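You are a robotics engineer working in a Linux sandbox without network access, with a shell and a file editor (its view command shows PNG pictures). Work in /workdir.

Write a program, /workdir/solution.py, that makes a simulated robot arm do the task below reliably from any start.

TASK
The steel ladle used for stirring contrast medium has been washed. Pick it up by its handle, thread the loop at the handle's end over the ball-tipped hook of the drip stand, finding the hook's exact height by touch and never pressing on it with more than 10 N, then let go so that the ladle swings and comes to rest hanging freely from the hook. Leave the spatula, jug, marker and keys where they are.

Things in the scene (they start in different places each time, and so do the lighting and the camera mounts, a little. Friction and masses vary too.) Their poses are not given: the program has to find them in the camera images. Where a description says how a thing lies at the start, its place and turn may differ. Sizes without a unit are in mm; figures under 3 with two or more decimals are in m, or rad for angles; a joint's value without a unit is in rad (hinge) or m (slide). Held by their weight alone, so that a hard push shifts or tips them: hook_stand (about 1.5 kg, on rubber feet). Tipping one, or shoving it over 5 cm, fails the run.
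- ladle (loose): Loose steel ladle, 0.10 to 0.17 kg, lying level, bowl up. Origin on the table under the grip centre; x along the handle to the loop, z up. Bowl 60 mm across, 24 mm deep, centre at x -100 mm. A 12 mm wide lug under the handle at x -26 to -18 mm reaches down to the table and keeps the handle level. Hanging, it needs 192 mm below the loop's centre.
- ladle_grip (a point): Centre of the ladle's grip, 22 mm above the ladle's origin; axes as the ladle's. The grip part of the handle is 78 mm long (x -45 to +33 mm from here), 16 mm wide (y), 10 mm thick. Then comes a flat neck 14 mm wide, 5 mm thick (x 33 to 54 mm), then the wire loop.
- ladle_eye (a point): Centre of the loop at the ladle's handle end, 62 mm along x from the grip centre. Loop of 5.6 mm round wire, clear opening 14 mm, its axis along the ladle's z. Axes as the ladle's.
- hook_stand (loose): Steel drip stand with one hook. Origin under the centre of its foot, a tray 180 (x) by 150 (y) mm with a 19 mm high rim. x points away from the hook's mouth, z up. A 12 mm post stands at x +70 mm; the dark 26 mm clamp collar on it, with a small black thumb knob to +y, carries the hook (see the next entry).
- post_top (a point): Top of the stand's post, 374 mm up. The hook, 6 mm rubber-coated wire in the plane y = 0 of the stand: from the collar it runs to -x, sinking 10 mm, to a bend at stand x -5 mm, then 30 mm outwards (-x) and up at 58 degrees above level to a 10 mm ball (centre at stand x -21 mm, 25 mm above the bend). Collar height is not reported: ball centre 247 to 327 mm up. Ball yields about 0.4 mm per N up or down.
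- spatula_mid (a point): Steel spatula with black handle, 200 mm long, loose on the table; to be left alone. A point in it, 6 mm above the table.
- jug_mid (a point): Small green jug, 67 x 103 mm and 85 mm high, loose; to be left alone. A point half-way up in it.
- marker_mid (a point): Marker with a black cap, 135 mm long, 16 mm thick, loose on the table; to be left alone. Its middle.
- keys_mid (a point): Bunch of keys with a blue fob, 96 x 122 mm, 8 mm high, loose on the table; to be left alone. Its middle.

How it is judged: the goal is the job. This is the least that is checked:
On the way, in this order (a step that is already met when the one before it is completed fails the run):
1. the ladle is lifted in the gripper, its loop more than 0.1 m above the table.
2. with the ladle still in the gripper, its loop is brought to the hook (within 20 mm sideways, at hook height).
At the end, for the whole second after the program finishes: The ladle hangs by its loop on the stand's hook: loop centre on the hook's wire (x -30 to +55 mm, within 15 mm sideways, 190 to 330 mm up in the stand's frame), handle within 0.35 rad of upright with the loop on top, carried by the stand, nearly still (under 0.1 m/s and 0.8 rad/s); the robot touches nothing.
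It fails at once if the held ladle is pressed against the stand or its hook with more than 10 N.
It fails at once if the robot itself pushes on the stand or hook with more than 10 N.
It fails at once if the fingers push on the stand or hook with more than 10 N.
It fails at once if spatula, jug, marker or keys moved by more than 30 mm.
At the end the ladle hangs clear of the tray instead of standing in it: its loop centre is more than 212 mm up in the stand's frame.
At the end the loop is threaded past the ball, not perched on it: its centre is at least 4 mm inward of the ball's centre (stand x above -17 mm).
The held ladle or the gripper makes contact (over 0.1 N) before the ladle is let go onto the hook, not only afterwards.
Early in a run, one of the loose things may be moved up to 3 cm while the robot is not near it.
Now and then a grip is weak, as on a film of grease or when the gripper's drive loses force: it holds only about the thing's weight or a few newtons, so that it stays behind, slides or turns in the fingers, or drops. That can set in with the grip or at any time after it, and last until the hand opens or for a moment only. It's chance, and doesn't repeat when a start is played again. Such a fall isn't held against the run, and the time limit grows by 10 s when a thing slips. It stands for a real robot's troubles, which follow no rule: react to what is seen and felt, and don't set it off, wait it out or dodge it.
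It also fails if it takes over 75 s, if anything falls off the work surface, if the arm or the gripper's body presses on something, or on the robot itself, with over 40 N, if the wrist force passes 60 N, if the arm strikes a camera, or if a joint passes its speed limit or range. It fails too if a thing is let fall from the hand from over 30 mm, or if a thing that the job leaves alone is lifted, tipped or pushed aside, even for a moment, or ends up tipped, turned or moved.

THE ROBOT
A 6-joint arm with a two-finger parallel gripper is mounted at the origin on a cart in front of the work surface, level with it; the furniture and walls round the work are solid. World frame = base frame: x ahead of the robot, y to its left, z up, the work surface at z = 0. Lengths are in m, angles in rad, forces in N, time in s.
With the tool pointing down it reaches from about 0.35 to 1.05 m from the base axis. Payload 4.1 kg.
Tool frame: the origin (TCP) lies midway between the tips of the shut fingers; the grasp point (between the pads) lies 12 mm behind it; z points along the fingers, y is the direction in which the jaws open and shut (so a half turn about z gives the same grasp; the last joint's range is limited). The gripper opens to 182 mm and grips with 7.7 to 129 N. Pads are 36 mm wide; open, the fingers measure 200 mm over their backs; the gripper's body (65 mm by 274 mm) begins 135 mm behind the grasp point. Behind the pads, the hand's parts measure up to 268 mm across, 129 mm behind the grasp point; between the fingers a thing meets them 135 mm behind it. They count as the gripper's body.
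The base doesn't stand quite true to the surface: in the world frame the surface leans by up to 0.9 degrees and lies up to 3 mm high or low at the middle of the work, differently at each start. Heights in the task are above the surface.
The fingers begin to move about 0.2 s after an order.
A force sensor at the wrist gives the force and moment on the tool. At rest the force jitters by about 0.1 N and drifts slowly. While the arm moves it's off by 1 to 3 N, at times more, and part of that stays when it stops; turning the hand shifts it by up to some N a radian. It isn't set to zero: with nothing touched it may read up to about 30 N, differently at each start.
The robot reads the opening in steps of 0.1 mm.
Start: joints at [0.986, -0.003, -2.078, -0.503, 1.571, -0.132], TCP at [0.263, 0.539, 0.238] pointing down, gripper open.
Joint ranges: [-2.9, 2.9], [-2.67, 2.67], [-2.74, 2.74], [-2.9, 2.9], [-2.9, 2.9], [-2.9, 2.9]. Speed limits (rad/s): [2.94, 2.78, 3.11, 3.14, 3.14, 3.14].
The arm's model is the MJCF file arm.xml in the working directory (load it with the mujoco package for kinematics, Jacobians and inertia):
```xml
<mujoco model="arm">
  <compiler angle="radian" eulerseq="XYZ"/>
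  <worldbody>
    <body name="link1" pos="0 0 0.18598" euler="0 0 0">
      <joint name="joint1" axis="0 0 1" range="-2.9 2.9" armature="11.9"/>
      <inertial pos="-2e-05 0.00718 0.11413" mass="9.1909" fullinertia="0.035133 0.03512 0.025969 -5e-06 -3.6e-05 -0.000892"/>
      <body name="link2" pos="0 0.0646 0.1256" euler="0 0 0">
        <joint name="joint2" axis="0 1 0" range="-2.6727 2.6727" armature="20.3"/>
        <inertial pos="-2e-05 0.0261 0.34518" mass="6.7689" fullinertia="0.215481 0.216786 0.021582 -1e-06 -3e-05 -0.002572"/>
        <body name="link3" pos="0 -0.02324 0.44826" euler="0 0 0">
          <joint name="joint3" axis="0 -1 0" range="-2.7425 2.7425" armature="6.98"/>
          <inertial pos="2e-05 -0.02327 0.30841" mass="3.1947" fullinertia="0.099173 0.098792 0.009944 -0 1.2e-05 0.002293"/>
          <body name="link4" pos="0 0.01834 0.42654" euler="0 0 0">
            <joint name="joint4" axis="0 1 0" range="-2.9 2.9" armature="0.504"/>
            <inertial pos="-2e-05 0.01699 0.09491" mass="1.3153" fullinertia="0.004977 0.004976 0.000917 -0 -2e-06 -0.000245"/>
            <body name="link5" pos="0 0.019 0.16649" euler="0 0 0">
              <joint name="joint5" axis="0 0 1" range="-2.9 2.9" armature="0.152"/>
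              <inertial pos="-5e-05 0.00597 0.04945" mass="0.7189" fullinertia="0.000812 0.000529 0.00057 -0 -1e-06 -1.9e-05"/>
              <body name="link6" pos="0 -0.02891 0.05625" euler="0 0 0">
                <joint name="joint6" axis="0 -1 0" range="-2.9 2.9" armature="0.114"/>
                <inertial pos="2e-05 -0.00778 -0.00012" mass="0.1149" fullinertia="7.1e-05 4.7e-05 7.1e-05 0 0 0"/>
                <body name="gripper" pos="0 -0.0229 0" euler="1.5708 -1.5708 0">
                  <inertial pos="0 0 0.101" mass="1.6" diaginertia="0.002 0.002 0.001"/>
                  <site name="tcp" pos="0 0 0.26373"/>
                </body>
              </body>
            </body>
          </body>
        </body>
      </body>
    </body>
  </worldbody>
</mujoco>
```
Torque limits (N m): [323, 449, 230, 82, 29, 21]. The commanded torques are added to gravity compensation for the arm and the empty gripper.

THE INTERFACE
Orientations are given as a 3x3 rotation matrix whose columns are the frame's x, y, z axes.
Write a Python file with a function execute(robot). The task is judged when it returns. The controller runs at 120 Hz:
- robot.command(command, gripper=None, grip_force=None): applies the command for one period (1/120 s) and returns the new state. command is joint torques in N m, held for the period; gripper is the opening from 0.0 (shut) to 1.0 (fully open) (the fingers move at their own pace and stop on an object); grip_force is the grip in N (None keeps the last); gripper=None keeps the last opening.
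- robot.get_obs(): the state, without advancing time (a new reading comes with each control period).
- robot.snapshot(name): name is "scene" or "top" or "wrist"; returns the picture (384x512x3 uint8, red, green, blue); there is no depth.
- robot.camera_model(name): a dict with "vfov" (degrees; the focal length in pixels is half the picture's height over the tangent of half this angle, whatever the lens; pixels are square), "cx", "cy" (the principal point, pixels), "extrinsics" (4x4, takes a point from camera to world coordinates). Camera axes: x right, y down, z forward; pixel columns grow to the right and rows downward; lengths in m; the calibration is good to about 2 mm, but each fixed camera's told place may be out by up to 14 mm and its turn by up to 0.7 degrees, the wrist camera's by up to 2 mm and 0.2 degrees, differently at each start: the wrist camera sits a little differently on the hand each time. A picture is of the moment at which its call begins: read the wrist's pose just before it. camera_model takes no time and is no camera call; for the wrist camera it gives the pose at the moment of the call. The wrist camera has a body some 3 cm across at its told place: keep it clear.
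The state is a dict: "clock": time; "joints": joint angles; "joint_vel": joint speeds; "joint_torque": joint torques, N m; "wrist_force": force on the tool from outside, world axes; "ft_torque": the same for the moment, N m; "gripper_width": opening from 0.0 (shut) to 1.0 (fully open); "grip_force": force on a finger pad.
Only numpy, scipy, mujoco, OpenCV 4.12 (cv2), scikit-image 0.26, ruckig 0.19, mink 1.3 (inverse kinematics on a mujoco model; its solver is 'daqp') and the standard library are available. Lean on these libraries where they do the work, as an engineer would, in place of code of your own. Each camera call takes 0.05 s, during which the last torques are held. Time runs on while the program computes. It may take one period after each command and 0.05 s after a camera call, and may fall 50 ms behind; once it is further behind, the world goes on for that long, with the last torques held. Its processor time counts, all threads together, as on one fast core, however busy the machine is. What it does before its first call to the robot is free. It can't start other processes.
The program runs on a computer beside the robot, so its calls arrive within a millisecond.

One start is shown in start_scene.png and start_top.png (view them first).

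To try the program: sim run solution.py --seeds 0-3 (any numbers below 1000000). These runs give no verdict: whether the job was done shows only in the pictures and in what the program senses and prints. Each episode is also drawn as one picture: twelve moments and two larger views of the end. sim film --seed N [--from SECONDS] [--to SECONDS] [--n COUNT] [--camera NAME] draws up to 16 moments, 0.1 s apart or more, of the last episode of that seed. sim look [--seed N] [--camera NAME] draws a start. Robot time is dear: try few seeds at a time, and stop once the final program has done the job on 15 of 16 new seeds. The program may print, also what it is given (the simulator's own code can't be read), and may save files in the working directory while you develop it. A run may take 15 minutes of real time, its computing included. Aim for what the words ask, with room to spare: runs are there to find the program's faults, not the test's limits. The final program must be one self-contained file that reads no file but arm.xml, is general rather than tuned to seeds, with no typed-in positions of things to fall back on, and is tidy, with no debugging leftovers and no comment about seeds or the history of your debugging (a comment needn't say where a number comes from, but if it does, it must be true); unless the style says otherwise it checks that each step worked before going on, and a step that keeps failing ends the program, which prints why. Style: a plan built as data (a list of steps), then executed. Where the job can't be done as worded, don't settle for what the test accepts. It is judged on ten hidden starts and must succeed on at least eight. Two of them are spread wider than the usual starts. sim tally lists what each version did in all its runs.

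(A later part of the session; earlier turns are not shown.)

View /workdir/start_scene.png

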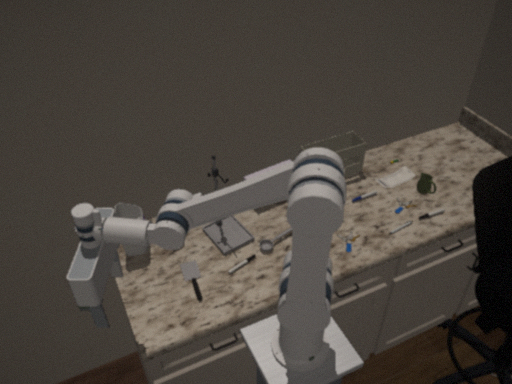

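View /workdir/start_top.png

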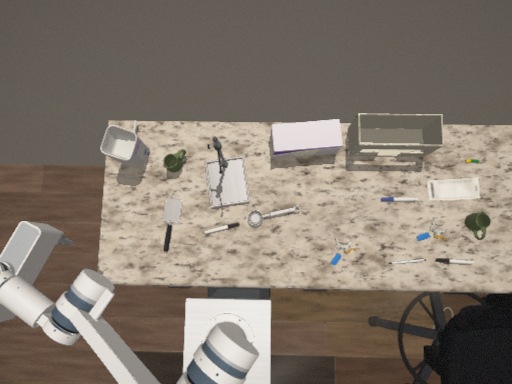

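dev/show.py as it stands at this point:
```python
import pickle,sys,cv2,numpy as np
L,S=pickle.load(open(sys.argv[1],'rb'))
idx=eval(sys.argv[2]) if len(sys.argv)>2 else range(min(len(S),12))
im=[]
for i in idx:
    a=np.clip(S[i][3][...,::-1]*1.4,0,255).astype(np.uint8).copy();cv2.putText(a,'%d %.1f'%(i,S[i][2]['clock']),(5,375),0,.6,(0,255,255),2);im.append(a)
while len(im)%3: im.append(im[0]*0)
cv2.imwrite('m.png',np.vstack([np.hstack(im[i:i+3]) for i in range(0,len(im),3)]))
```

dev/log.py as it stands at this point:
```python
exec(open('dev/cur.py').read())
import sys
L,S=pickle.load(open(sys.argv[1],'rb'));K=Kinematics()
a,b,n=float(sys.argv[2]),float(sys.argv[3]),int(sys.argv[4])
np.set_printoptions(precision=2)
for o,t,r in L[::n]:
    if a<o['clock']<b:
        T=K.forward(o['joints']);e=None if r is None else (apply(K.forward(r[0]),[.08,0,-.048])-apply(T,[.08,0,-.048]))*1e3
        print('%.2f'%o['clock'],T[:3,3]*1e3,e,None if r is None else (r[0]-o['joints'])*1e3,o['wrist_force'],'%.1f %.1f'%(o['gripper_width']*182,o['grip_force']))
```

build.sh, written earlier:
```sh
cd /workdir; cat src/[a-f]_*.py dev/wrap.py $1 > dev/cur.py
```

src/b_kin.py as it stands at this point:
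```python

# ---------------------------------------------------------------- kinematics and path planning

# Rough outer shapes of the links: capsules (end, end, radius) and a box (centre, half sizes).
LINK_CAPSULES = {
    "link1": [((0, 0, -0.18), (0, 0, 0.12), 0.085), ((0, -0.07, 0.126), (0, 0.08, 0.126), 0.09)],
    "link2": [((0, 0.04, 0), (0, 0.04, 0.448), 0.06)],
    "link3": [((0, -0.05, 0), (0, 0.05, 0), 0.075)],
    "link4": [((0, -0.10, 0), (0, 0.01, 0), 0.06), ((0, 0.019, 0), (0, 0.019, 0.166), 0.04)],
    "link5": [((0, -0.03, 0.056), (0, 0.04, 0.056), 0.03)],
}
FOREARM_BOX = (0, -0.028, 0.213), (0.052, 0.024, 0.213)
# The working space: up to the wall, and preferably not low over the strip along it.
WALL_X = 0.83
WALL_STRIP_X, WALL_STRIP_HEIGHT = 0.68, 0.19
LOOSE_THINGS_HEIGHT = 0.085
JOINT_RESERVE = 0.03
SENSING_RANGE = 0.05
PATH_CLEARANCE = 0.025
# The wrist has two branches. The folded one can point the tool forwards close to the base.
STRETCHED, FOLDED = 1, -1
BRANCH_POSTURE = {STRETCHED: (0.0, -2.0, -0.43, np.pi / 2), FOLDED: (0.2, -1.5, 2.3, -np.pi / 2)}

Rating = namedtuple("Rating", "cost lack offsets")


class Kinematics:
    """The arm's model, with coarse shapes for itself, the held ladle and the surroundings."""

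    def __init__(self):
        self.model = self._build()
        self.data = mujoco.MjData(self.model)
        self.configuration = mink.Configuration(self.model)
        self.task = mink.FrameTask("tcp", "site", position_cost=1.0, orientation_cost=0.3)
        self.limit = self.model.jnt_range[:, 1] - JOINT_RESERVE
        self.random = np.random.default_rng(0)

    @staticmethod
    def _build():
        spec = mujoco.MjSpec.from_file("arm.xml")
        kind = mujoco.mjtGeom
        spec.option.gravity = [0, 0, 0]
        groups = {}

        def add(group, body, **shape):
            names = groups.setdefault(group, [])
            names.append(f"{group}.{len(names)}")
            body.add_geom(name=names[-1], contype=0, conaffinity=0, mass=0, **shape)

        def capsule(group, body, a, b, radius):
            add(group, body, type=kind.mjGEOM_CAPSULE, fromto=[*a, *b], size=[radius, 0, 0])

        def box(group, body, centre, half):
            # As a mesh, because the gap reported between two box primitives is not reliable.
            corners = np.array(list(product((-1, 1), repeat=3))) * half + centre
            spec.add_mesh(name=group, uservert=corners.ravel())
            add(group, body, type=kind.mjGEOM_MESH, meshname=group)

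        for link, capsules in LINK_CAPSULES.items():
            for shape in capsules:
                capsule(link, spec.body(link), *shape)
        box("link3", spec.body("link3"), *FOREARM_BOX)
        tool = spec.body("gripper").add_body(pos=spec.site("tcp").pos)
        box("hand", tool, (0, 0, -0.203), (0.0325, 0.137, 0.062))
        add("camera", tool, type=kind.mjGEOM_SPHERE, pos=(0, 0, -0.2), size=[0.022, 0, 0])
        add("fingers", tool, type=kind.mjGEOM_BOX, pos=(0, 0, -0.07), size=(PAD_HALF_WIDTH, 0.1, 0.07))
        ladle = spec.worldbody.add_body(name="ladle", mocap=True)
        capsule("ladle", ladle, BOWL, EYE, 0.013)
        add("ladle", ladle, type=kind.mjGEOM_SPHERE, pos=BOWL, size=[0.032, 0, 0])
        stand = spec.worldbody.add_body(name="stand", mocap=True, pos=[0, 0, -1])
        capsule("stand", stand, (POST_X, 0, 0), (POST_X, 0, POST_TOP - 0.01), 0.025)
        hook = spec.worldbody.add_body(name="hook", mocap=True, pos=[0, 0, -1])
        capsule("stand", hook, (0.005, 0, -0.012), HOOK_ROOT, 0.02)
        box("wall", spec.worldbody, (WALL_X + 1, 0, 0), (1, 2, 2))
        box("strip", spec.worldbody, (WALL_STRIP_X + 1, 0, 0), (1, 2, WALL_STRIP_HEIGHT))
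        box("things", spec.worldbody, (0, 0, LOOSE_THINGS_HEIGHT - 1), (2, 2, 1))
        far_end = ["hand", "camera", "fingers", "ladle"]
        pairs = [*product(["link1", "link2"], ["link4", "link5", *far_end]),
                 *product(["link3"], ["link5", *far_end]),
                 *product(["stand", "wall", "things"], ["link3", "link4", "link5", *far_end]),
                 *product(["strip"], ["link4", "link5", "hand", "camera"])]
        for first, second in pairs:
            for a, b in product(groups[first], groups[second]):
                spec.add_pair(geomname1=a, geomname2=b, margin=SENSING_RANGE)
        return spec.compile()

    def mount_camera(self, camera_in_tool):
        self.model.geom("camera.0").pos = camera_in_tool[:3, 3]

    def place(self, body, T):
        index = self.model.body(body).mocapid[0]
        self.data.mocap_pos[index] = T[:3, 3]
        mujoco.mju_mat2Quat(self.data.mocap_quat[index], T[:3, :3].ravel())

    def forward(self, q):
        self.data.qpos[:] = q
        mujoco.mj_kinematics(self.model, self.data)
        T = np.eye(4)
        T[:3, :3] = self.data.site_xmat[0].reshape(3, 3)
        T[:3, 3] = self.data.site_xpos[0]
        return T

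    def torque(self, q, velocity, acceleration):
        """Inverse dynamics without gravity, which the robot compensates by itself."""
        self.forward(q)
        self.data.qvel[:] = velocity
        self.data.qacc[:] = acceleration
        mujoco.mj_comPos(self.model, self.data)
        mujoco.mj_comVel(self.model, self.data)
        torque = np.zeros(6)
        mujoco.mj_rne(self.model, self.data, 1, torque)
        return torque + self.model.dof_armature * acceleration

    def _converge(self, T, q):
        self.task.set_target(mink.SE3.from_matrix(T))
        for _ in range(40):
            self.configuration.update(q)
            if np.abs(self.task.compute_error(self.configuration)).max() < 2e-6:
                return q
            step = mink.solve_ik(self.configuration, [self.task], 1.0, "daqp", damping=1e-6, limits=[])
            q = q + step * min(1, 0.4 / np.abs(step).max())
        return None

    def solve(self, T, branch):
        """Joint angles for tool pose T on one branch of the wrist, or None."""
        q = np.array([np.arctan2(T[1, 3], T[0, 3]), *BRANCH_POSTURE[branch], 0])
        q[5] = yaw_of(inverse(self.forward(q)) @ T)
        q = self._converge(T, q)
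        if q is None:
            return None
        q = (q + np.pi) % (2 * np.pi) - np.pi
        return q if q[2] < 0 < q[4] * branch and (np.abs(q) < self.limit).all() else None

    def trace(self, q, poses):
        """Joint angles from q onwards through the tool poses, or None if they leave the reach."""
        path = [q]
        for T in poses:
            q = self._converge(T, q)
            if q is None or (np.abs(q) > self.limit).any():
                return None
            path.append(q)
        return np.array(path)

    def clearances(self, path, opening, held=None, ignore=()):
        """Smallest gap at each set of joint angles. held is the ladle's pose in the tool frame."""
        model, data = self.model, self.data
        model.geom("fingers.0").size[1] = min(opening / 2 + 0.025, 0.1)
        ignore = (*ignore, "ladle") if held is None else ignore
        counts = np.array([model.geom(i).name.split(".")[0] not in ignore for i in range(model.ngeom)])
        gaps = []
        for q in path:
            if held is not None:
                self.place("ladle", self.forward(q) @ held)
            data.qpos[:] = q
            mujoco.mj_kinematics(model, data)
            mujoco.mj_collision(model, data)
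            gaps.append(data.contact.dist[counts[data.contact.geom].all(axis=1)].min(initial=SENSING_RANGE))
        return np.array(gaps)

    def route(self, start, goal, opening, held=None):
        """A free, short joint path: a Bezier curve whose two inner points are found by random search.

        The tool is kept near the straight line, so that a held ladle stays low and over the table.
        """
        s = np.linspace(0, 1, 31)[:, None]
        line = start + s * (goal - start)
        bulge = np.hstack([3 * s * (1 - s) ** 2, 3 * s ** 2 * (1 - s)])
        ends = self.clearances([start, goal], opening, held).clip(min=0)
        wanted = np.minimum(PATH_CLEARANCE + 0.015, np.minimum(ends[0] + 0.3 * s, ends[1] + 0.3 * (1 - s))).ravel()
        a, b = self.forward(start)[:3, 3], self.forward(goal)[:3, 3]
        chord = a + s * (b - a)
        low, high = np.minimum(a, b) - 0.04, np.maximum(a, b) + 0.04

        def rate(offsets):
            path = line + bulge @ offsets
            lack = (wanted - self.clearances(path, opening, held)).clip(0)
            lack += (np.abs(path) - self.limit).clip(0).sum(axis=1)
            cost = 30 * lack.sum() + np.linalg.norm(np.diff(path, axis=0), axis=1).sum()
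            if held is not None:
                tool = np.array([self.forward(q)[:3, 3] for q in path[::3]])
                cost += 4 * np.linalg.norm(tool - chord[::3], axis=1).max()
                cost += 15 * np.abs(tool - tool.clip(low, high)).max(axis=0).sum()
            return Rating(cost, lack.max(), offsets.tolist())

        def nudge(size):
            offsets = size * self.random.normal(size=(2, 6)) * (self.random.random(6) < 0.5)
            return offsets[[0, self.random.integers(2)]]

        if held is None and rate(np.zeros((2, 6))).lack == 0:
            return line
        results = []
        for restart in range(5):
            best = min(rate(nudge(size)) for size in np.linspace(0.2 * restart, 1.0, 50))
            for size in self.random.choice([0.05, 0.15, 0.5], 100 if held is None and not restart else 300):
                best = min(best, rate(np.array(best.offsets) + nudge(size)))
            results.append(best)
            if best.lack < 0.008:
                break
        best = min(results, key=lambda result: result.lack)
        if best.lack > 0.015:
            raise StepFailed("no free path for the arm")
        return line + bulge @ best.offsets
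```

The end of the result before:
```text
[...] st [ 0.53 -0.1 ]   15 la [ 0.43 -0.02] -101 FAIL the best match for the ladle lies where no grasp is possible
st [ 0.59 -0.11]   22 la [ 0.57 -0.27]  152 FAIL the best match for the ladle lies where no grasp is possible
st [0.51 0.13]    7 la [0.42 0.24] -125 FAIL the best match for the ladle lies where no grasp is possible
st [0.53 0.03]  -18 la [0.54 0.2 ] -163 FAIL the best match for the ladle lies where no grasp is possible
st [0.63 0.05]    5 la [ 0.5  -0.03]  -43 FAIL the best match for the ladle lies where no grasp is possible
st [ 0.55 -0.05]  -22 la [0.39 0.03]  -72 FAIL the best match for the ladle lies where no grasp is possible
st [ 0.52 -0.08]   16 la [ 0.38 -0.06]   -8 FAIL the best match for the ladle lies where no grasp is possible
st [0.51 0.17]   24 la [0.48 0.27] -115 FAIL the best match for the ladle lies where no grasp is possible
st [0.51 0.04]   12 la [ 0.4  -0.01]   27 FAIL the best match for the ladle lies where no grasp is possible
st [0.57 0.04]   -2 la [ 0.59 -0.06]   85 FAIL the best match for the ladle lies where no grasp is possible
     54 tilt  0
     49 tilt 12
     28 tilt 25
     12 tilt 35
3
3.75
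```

```bash
cd /workdir; sed -i 's/held).clip(min=0)/held).clip(min=-0.02)/' src/b_kin.py; python - <<'E'
import glob,re
L=[l for f in sorted(glob.glob('src/[a-f]_*.py')) for l in open(f).read().split('\n') if not re.match(r' *trace\(',l)]
s=re.sub(r'\n{3,}','\n\n','\n'.join(L));L=s.split('\n');out=[];blockk=False
for i,l in enumerate(L):
    if l and not l[0].isspace() and i>1 and L[i-1]=='' and i>7:
        start=l.startswith(('def ','class ','@','# ---'))
        if (start or blockk) and not L[i-2].startswith('# ---'): out.append('')
    if l and not l[0].isspace(): blockk=l.startswith(('def ','class '))
    out.append(l)
open('solution.py','w').write('\n'.join(out).rstrip()+'\n')
E
awk 'length>120' solution.py; grep -nE "^ *trace\(|seed|pickle" solution.py; sed -n 108,300p solution.py | head -0; sim run solution.py --seeds 2000-2007
```

```text
seed 2000: ran (35.97 s, 1.54 s of it while the program computed)
  peaks (forces smoothed over 0.04 s; joint_speed as a share of its limit): {'wrist_N': 4.66, 'joint_speed': 0.68}
  printed:
    ball felt at z = 0.2991 m, seen at 0.2999 m
    loop seated on the hook with 1.9 N
    the ladle hangs on the hook
seed 2001: ran (22.14 s, 1.32 s of it while the program computed)
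  peaks (forces smoothed over 0.04 s; joint_speed as a share of its limit): {'wrist_N': 28.94, 'joint_speed': 0.59}
  printed:
    pick_up failed: the hand bumped into something
    put_down failed: the ladle is not in the hand
    pick_up failed: the hand bumped into something
    put_down failed: the ladle is not in the hand
    pick_up failed: the hand bumped into something
    giving up: pick_up failed 3 times
seed 2002: ran (64.44 s, 3.88 s of it while the program computed)
  peaks (forces smoothed over 0.04 s; joint_speed as a share of its limit): {'wrist_N': 10.67, 'joint_speed': 0.63}
  printed:
    sight_hook failed: the ladle has shifted in the fingers
    review_grip failed: the ladle has shifted in the fingers
    ball felt at z = 0.3021 m, seen at 0.3034 m
    loop seated on the hook with 2.0 N
    confirm failed: the ladle is not seen hanging from the hook
    measure_ladle failed: the best match for the ladle lies where no grasp is possible
    measure_ladle failed: no ladle is seen lying flat on the counter there
    measure_ladle failed: no ladle is seen lying flat on the counter there
    giving up: measure_ladle failed 3 times
seed 2003: ran (31.18 s, 1.1 s of it while the program computed)
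  peaks (forces smoothed over 0.04 s; joint_speed as a share of its limit): {'wrist_N': 6.56, 'joint_speed': 0.55}
  printed:
    ball felt at z = 0.3214 m, seen at 0.3202 m
    loop seated on the hook with 2.0 N
    the ladle hangs on the hook
seed 2004: ran (35.1 s, 1.38 s of it while the program computed)
  peaks (forces smoothed over 0.04 s; joint_speed as a share of its limit): {'wrist_N': 4.87, 'joint_speed': 0.7}
  printed:
    ball felt at z = 0.2917 m, seen at 0.2910 m
    loop seated on the hook with 1.9 N
    the ladle hangs on the hook
seed 2005: ran (32.76 s, 1.38 s of it while the program computed)
  peaks (forces smoothed over 0.04 s; joint_speed as a share of its limit): {'wrist_N': 4.53, 'joint_speed': 0.7}
  printed:
    ball felt at z = 0.2493 m, seen at 0.2487 m
    loop seated on the hook with 1.9 N
    the ladle hangs on the hook
seed 2006: ran (33.42 s, 1.95 s of it while the program computed)
  peaks (forces smoothed over 0.04 s; joint_speed as a share of its limit): {'wrist_N': 6.62, 'joint_speed': 0.63}
  printed:
    ball felt at z = 0.2676 m, seen at 0.2679 m
    loop seated on the hook with 1.9 N
    the ladle hangs on the hook
seed 2007: ran (32.79 s, 1.38 s of it while the program computed)
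  peaks (forces smoothed over 0.04 s; joint_speed as a share of its limit): {'wrist_N': 4.9, 'joint_speed': 0.7}
  printed:
    ball felt at z = 0.2691 m, seen at 0.2689 m
    loop seated on the hook with 2.0 N
    the ladle hangs on the hook
seed 2000 drawn, picture: /workdir/pics/film_46_2000.png
seed 2001 drawn, picture: /workdir/pics/film_46_2001.png
seed 2002 drawn, picture: /workdir/pics/film_46_2002.png
seed 2003 drawn, picture: /workdir/pics/film_46_2003.png
seed 2004 drawn, picture: /workdir/pics/film_46_2004.png
seed 2005 drawn, picture: /workdir/pics/film_46_2005.png
seed 2006 drawn, picture: /workdir/pics/film_46_2006.png
seed 2007 drawn, picture: /workdir/pics/film_46_2007.png
8 run
```

```bash
cd /workdir; sim film --seed 2002 --from 10 --to 50 --n 16 --camera wrist; sh dev/build.sh; sim run dev/cur.py --seeds 2001 | tee /tmp/o | cut -c1-250; f=$(grep -o 'data/run.*pkl' /tmp/o); python dev/show.py $f "[0,1,2,3,4,5]"; python dev/log.py $f 5.5 9.5 8 | sed -E 's/\] \[[^]]*\] \[[^]]*\] \[/] [/'; ls -t pics | head -3
```

View /workdir/m.png

```text
picture: /workdir/pics/part_2_2002.png
seed 2001: ran (22.02 s, 1.19 s of it while the program computed)
  peaks (forces smoothed over 0.04 s; joint_speed as a share of its limit): {'wrist_N': 28.61, 'joint_speed': 0.59}
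  printed:
    [0.0 survey]  0.05 tray contrast=0.8551 at=[ 0.618 -0.016  0.019] yaw=0.2618
     0.19 ladle contrast=0.7948 at=[0.514 0.368 0.022] yaw=-0.3491
    [0.2 measure_stand]  2.47 hook support=1.0 ball=1.0 at=[ 0.5968 -0.0321  0.2789] yaw=0.2743
    [2.5 measure_ladle]  4.59 ladle fit up=1.0 support=0.8186 at=[0.5379 0.374  0.0144] tilt=0.4363
    [4.6 pick_up] pick_up failed: the hand bumped into something
    [7.1 put_down] put_down failed: the ladle is not in the hand
    [7.1 park] [9.2 survey]  9.39 ladle contrast=0.7815 at=[0.538 0.384 0.022] yaw=-0.3491
    [9.4 measure_stand] [9.4 measure_ladle] 11.56 ladle fit up=1.0 support=0.6814 at=[0.5374 0.3742 0.0131] tilt=0.4363
    [11.6 pick_up] pick_up failed: the hand bumped into something
    [14.0 put_down] put_down failed: the ladle is not in the hand
    [14.0 park] [16.1 survey] 16.31 ladle contrast=0.7759 at=[0.538 0.384 0.022] yaw=-0.3491
    [16.3 measure_stand] [16.3 measure_ladle] 18.29 ladle fit up=1.0 support=0.677 at=[0.5375 0.3742 0.0132] tilt=0.4363
    [18.3 pick_up] pick_up failed: the hand bumped into something
    giving up: pick_up failed 3 times
    data/run_2237628.pkl
seed 2001 drawn, picture: /workdir/pics/film_47_2001.png
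1 run
5.51 [509.51 383.84 125.97] None None [-1.2  -8.87  4.29] 32.9 0.0
5.58 [509.5  383.84 125.96] None None [-1.25 -8.79  4.36] 32.2 0.0
5.64 [509.51 383.84 125.97] None None [-1.29 -8.79  4.36] 32.0 0.0
5.71 [509.5  383.84 125.96] None None [-1.22 -8.75  4.42] 32.0 0.0
5.78 [509.49 383.85 125.46] [-0.97 -8.65  7.15] 32.0 0.0
5.84 [509.44 383.82 119.95] [ -1.77 -10.07   7.32] 32.0 0.0
5.91 [509.41 383.81 108.38] [-1.65 -9.47  5.34] 32.0 0.0
5.97 [509.47 383.83  95.14] [-1.66 -9.3   4.96] 32.0 0.0
6.04 [509.5  383.84  81.85] [-0.45 -8.98  4.5 ] 32.0 0.0
6.11 [509.5  383.84  68.52] [-0.61 -9.71  5.  ] 32.0 0.0
6.17 [509.46 383.82  55.15] [-0.05 -8.84  3.82] 32.0 0.0
6.24 [509.47 383.82  42.24] [-1.26 -8.14  3.43] 32.0 0.0
6.31 [509.48 383.81  33.47] [-1.29 -8.9   2.15] 32.0 0.0
6.38 [509.54 383.85  31.06] [-1.2  -8.88  3.71] 32.0 0.0
6.44 [509.55 383.85  31.02] [-1.39 -9.17  4.3 ] 32.0 0.0
6.51 [509.56 383.86  31.03] None None [-1.31 -9.09  4.43] 32.0 0.0
6.58 [509.55 383.85  31.02] [-1.4  -8.86  4.53] 32.0 0.0
6.64 [509.43 383.82  30.41] [-1.32 -8.81  5.13] 32.0 0.0
6.71 [509.46 383.83  28.18] [-1.12 -8.73  5.16] 32.0 0.0
6.78 [509.48 383.83  24.97] [-0.93 -9.07  4.47] 32.0 0.0
6.84 [509.54 383.86  21.68] [-1.15 -8.96  4.89] 32.0 0.0
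6.91 [509.51 383.85  18.32] [-2.4  -9.01  5.95] 32.0 0.0
6.97 [509.5 384.3  15.9] [-23.28   8.11  14.7 ] 32.0 0.0
7.04 [509.26 384.03  15.73] [-29.39  -3.98  11.  ] 32.0 0.0
7.11 [509.43 383.97  15.76] None None [-13.51  -4.99   7.09] 32.0 0.0
7.17 [509.54 384.02  15.85] None None [-11.47  -5.13  12.38] 32.0 0.0
7.24 [509.55 384.05  15.87] None None [-12.19  -3.68  13.46] 32.0 0.0
7.31 [509.55 384.06  15.88] None None [-12.17  -3.62  13.59] 32.0 0.0
7.38 [509.55 384.06  15.88] None None [-12.18  -3.56  13.65] 32.0 0.0
7.44 [509.54 384.06  15.87] None None [-12.3   -3.56  13.53] 32.0 0.0
7.51 [509.55 384.05  15.88] None None [-12.22  -3.63  13.57] 32.0 0.0
7.58 [509.52 383.85  16.21] [-3.42 -8.37  1.53] 32.0 0.0
7.64 [509.75 383.89  22.83] [-0.6  -9.52  1.14] 32.0 0.0
7.71 [509.76 383.94  38.66] [-1.42 -8.66  3.1 ] 32.0 0.0
7.78 [509.65 383.9   58.38] [-1.56 -9.36  4.86] 32.0 0.0
7.84 [509.6  383.88  78.28] [-0.99 -9.14  3.35] 32.0 0.0
7.91 [509.64 383.9   98.33] [-0.75 -9.03  4.43] 32.0 0.0
7.97 [509.68 383.93 116.91] [-0.79 -9.2   8.31] 32.0 0.0
8.04 [509.56 383.94 127.6 ] [-1.66 -9.03  8.23] 32.0 0.0
8.11 [509.54 383.92 129.88] [-1.36 -8.47  5.65] 32.0 0.0
8.18 [509.51 383.97 129.9 ] [-0.95 -8.6   4.76] 32.0 0.0
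8.24 [509.51 383.97 129.89] None None [-1.27 -8.71  4.69] 32.0 0.0
8.31 [509.35 384.11 129.96] [  1.22 -11.34   3.33] 32.0 0.0
8.38 [505.82 387.81 131.67] [  1.89 -12.25   2.57] 32.0 0.0
8.44 [496.34 397.48 136.31] [  2.21 -11.09   2.84] 32.0 0.0
8.51 [480.07 413.05 144.06] [  2.89 -11.8    2.99] 32.0 0.0
8.57 [456.51 433.66 155.01] [ 1.95 -9.66  4.97] 32.0 0.0
8.64 [425.02 458.04 169.18] [ 1.59 -7.65  3.76] 32.0 0.0
8.71 [387.53 482.88 185.54] [-1.98 -6.02  5.37] 32.0 0.0
8.78 [349.67 503.92 201.67] [-6.14 -4.75  4.21] 32.0 0.0
8.84 [317.22 519.04 215.25] [-7.2  -4.52  6.6 ] 32.0 0.0
8.91 [292.09 529.03 225.66] [-6.52 -7.65  4.8 ] 32.0 0.0
8.97 [274.7  535.11 232.86] [-5.79 -8.09  5.89] 32.0 0.0
9.04 [265.18 538.13 236.77] [-6.33 -8.32  6.27] 32.0 0.0
9.11 [262.79 538.86 237.73] [-2.97 -8.44  5.13] 32.0 0.0
9.18 [262.77 538.86 237.74] [-2.03 -8.64  4.9 ] 32.0 0.0
film_47_2001.png
part_2_2002.png
film_46_2007.png
```

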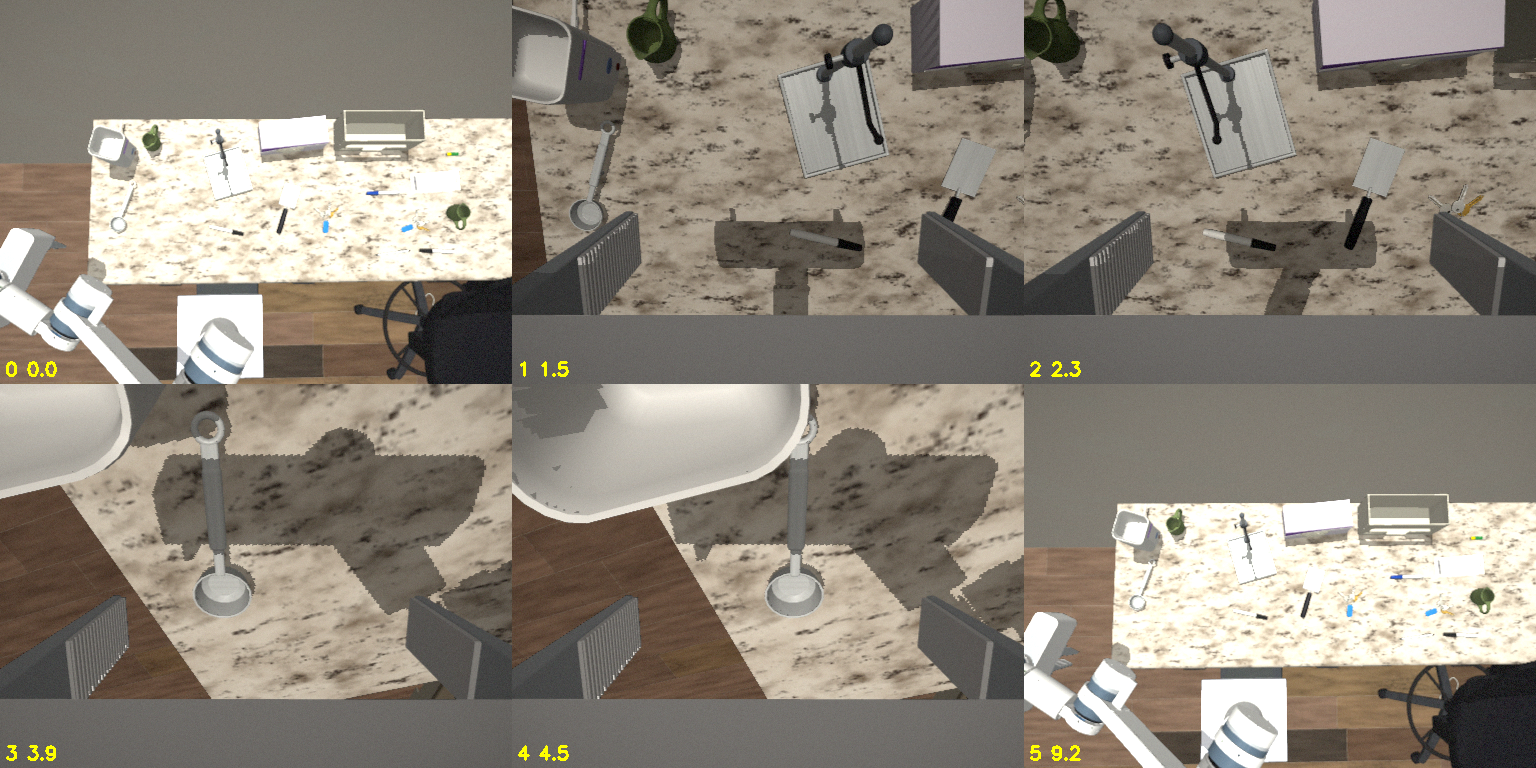

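View /workdir/pics/part_2_2002.png

```bash
cd /workdir; cat > dev/t11.py <<'E'
exec(open('dev/cur.py').read())
L,S=pickle.load(open('data/run_2237628.pkl','rb'));K=Kinematics()
V=[View(s[3],s[1],None) for s in S[:5]]
def tri(obs):
    r=least_squares(lambda p:np.concatenate([V[i].project(p)-u for i,u in obs]),[.65,.4,.15]);return r.x,r.fun.round(1)
print('rim corner near-right',tri([(1,(58,92)),(3,(122,62)),(4,(288,66))]))
print('rim corner near-right',tri([(1,(58,92)),(0,(116,160))]))
for z in(.15,.18,.2,.22):
  for i,us in((1,[(2,92),(50,100),(62,85),(58,20)]),(3,[(0,112),(100,85),(130,45)]),(4,[(30,125),(75,137),(255,92),(296,45)])):
    v=V[i];R=inverse(v.to_camera)[:3,:3];o=[]
    for u in us: d=R@np.r_[(np.array(u)-v.centre)/v.focal,1];o.append((v.origin+d*(z-v.origin[2])/d[2])[:2].round(3))
    print(z,i,o)
print('box',tri([(1,(427,62)),(2,(294,62))]), 'jug',tri([(1,(138,45)),(0,(149,138))]))
o=[l[0] for l in L if abs(l[0]['clock']-7.3)<.01][0];T=K.forward(o['joints']);print('hand corners',apply(T,grid([.0325],[-.137,0,.137],[-.147,-.26])),'cam',apply(T,[.0815,-.0095,-.244]))
E
python dev/t11.py
```

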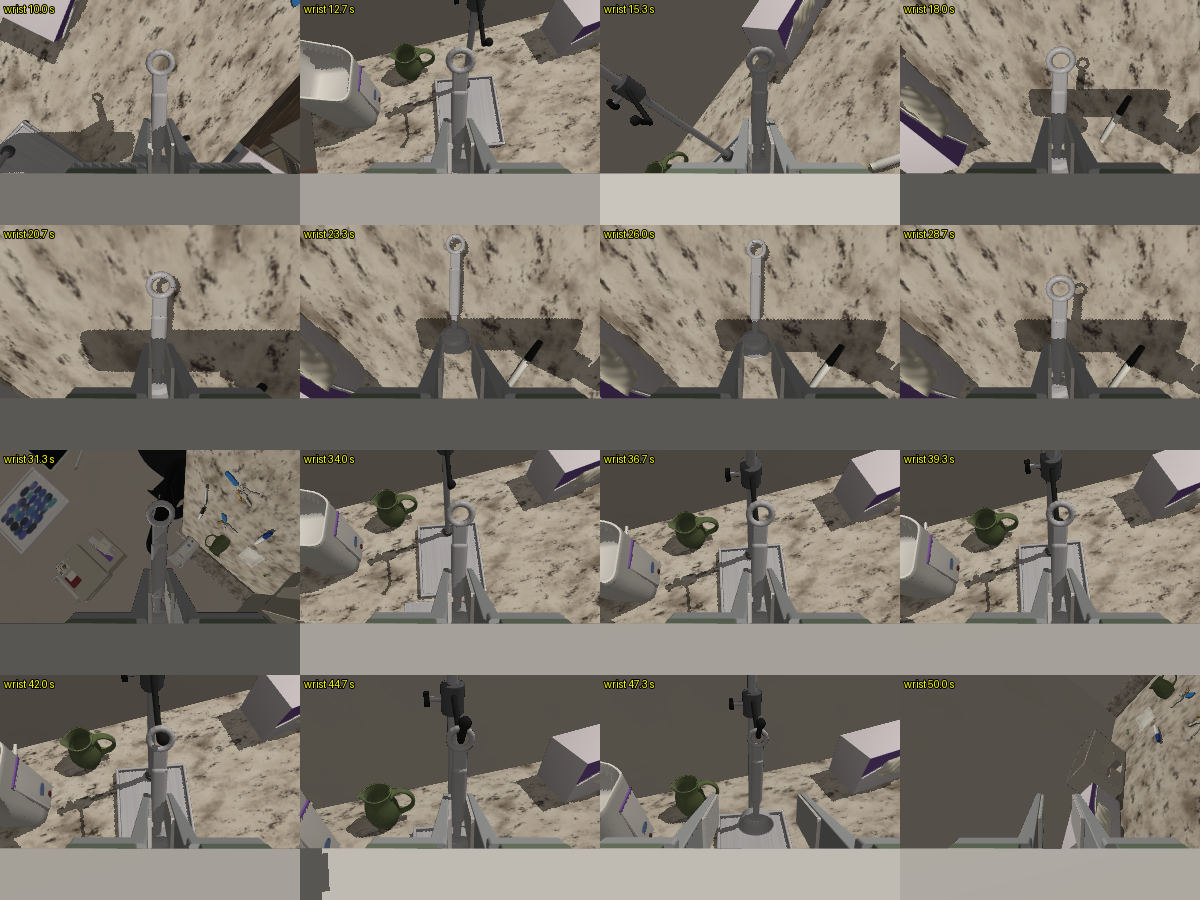

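```text
rim corner near-right (array([0.6388, 0.3515, 0.1711]), array([-12.8,   7.3,   2.7,   0.3,   0.2,  -3.7]))
rim corner near-right (array([0.6539, 0.4011, 0.0352]), array([-0.8, -0.8,  1.8,  2.3]))
0.15 1 [array([0.649, 0.419]), array([0.638, 0.356]), array([0.658, 0.338]), array([0.737, 0.334])]
0.15 3 [array([0.634, 0.426]), array([0.629, 0.376]), array([0.64 , 0.355])]
0.15 4 [array([0.644, 0.474]), array([0.632, 0.458]), array([0.624, 0.37 ]), array([0.637, 0.347])]
0.18 1 [array([0.648, 0.4  ]), array([0.638, 0.341]), array([0.656, 0.324]), array([0.731, 0.32 ])]
0.18 3 [array([0.64 , 0.401]), array([0.637, 0.36 ]), array([0.645, 0.343])]
0.18 4 [array([0.653, 0.451]), array([0.642, 0.438]), array([0.636, 0.366]), array([0.647, 0.347])]
0.2 1 [array([0.647, 0.387]), array([0.637, 0.331]), array([0.655, 0.314]), array([0.727, 0.311])]
0.2 3 [array([0.645, 0.385]), array([0.641, 0.35 ]), array([0.649, 0.335])]
0.2 4 [array([0.658, 0.435]), array([0.649, 0.424]), array([0.644, 0.363]), array([0.653, 0.347])]
0.22 1 [array([0.646, 0.375]), array([0.637, 0.321]), array([0.654, 0.305]), array([0.723, 0.302])]
0.22 3 [array([0.649, 0.368]), array([0.646, 0.339]), array([0.652, 0.327])]
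0.22 4 [array([0.664, 0.42 ]), array([0.656, 0.41 ]), array([0.652, 0.36 ]), array([0.659, 0.347])]
box (array([ 0.6887, -0.1497,  0.13  ]), array([-0.,  0.,  0., -0.])) jug (array([0.7169, 0.2521, 0.0965]), array([-2.1, -1.4,  5.3,  4.4]))
hand corners [[0.6406 0.4846 0.1349]
 [0.6857 0.4697 0.2374]
 [0.5961 0.355  0.1356]
 [0.6413 0.3401 0.2381]
 [0.5517 0.2254 0.1363]
 [0.5968 0.2105 0.2388]] cam [0.68   0.3367 0.2029]
```

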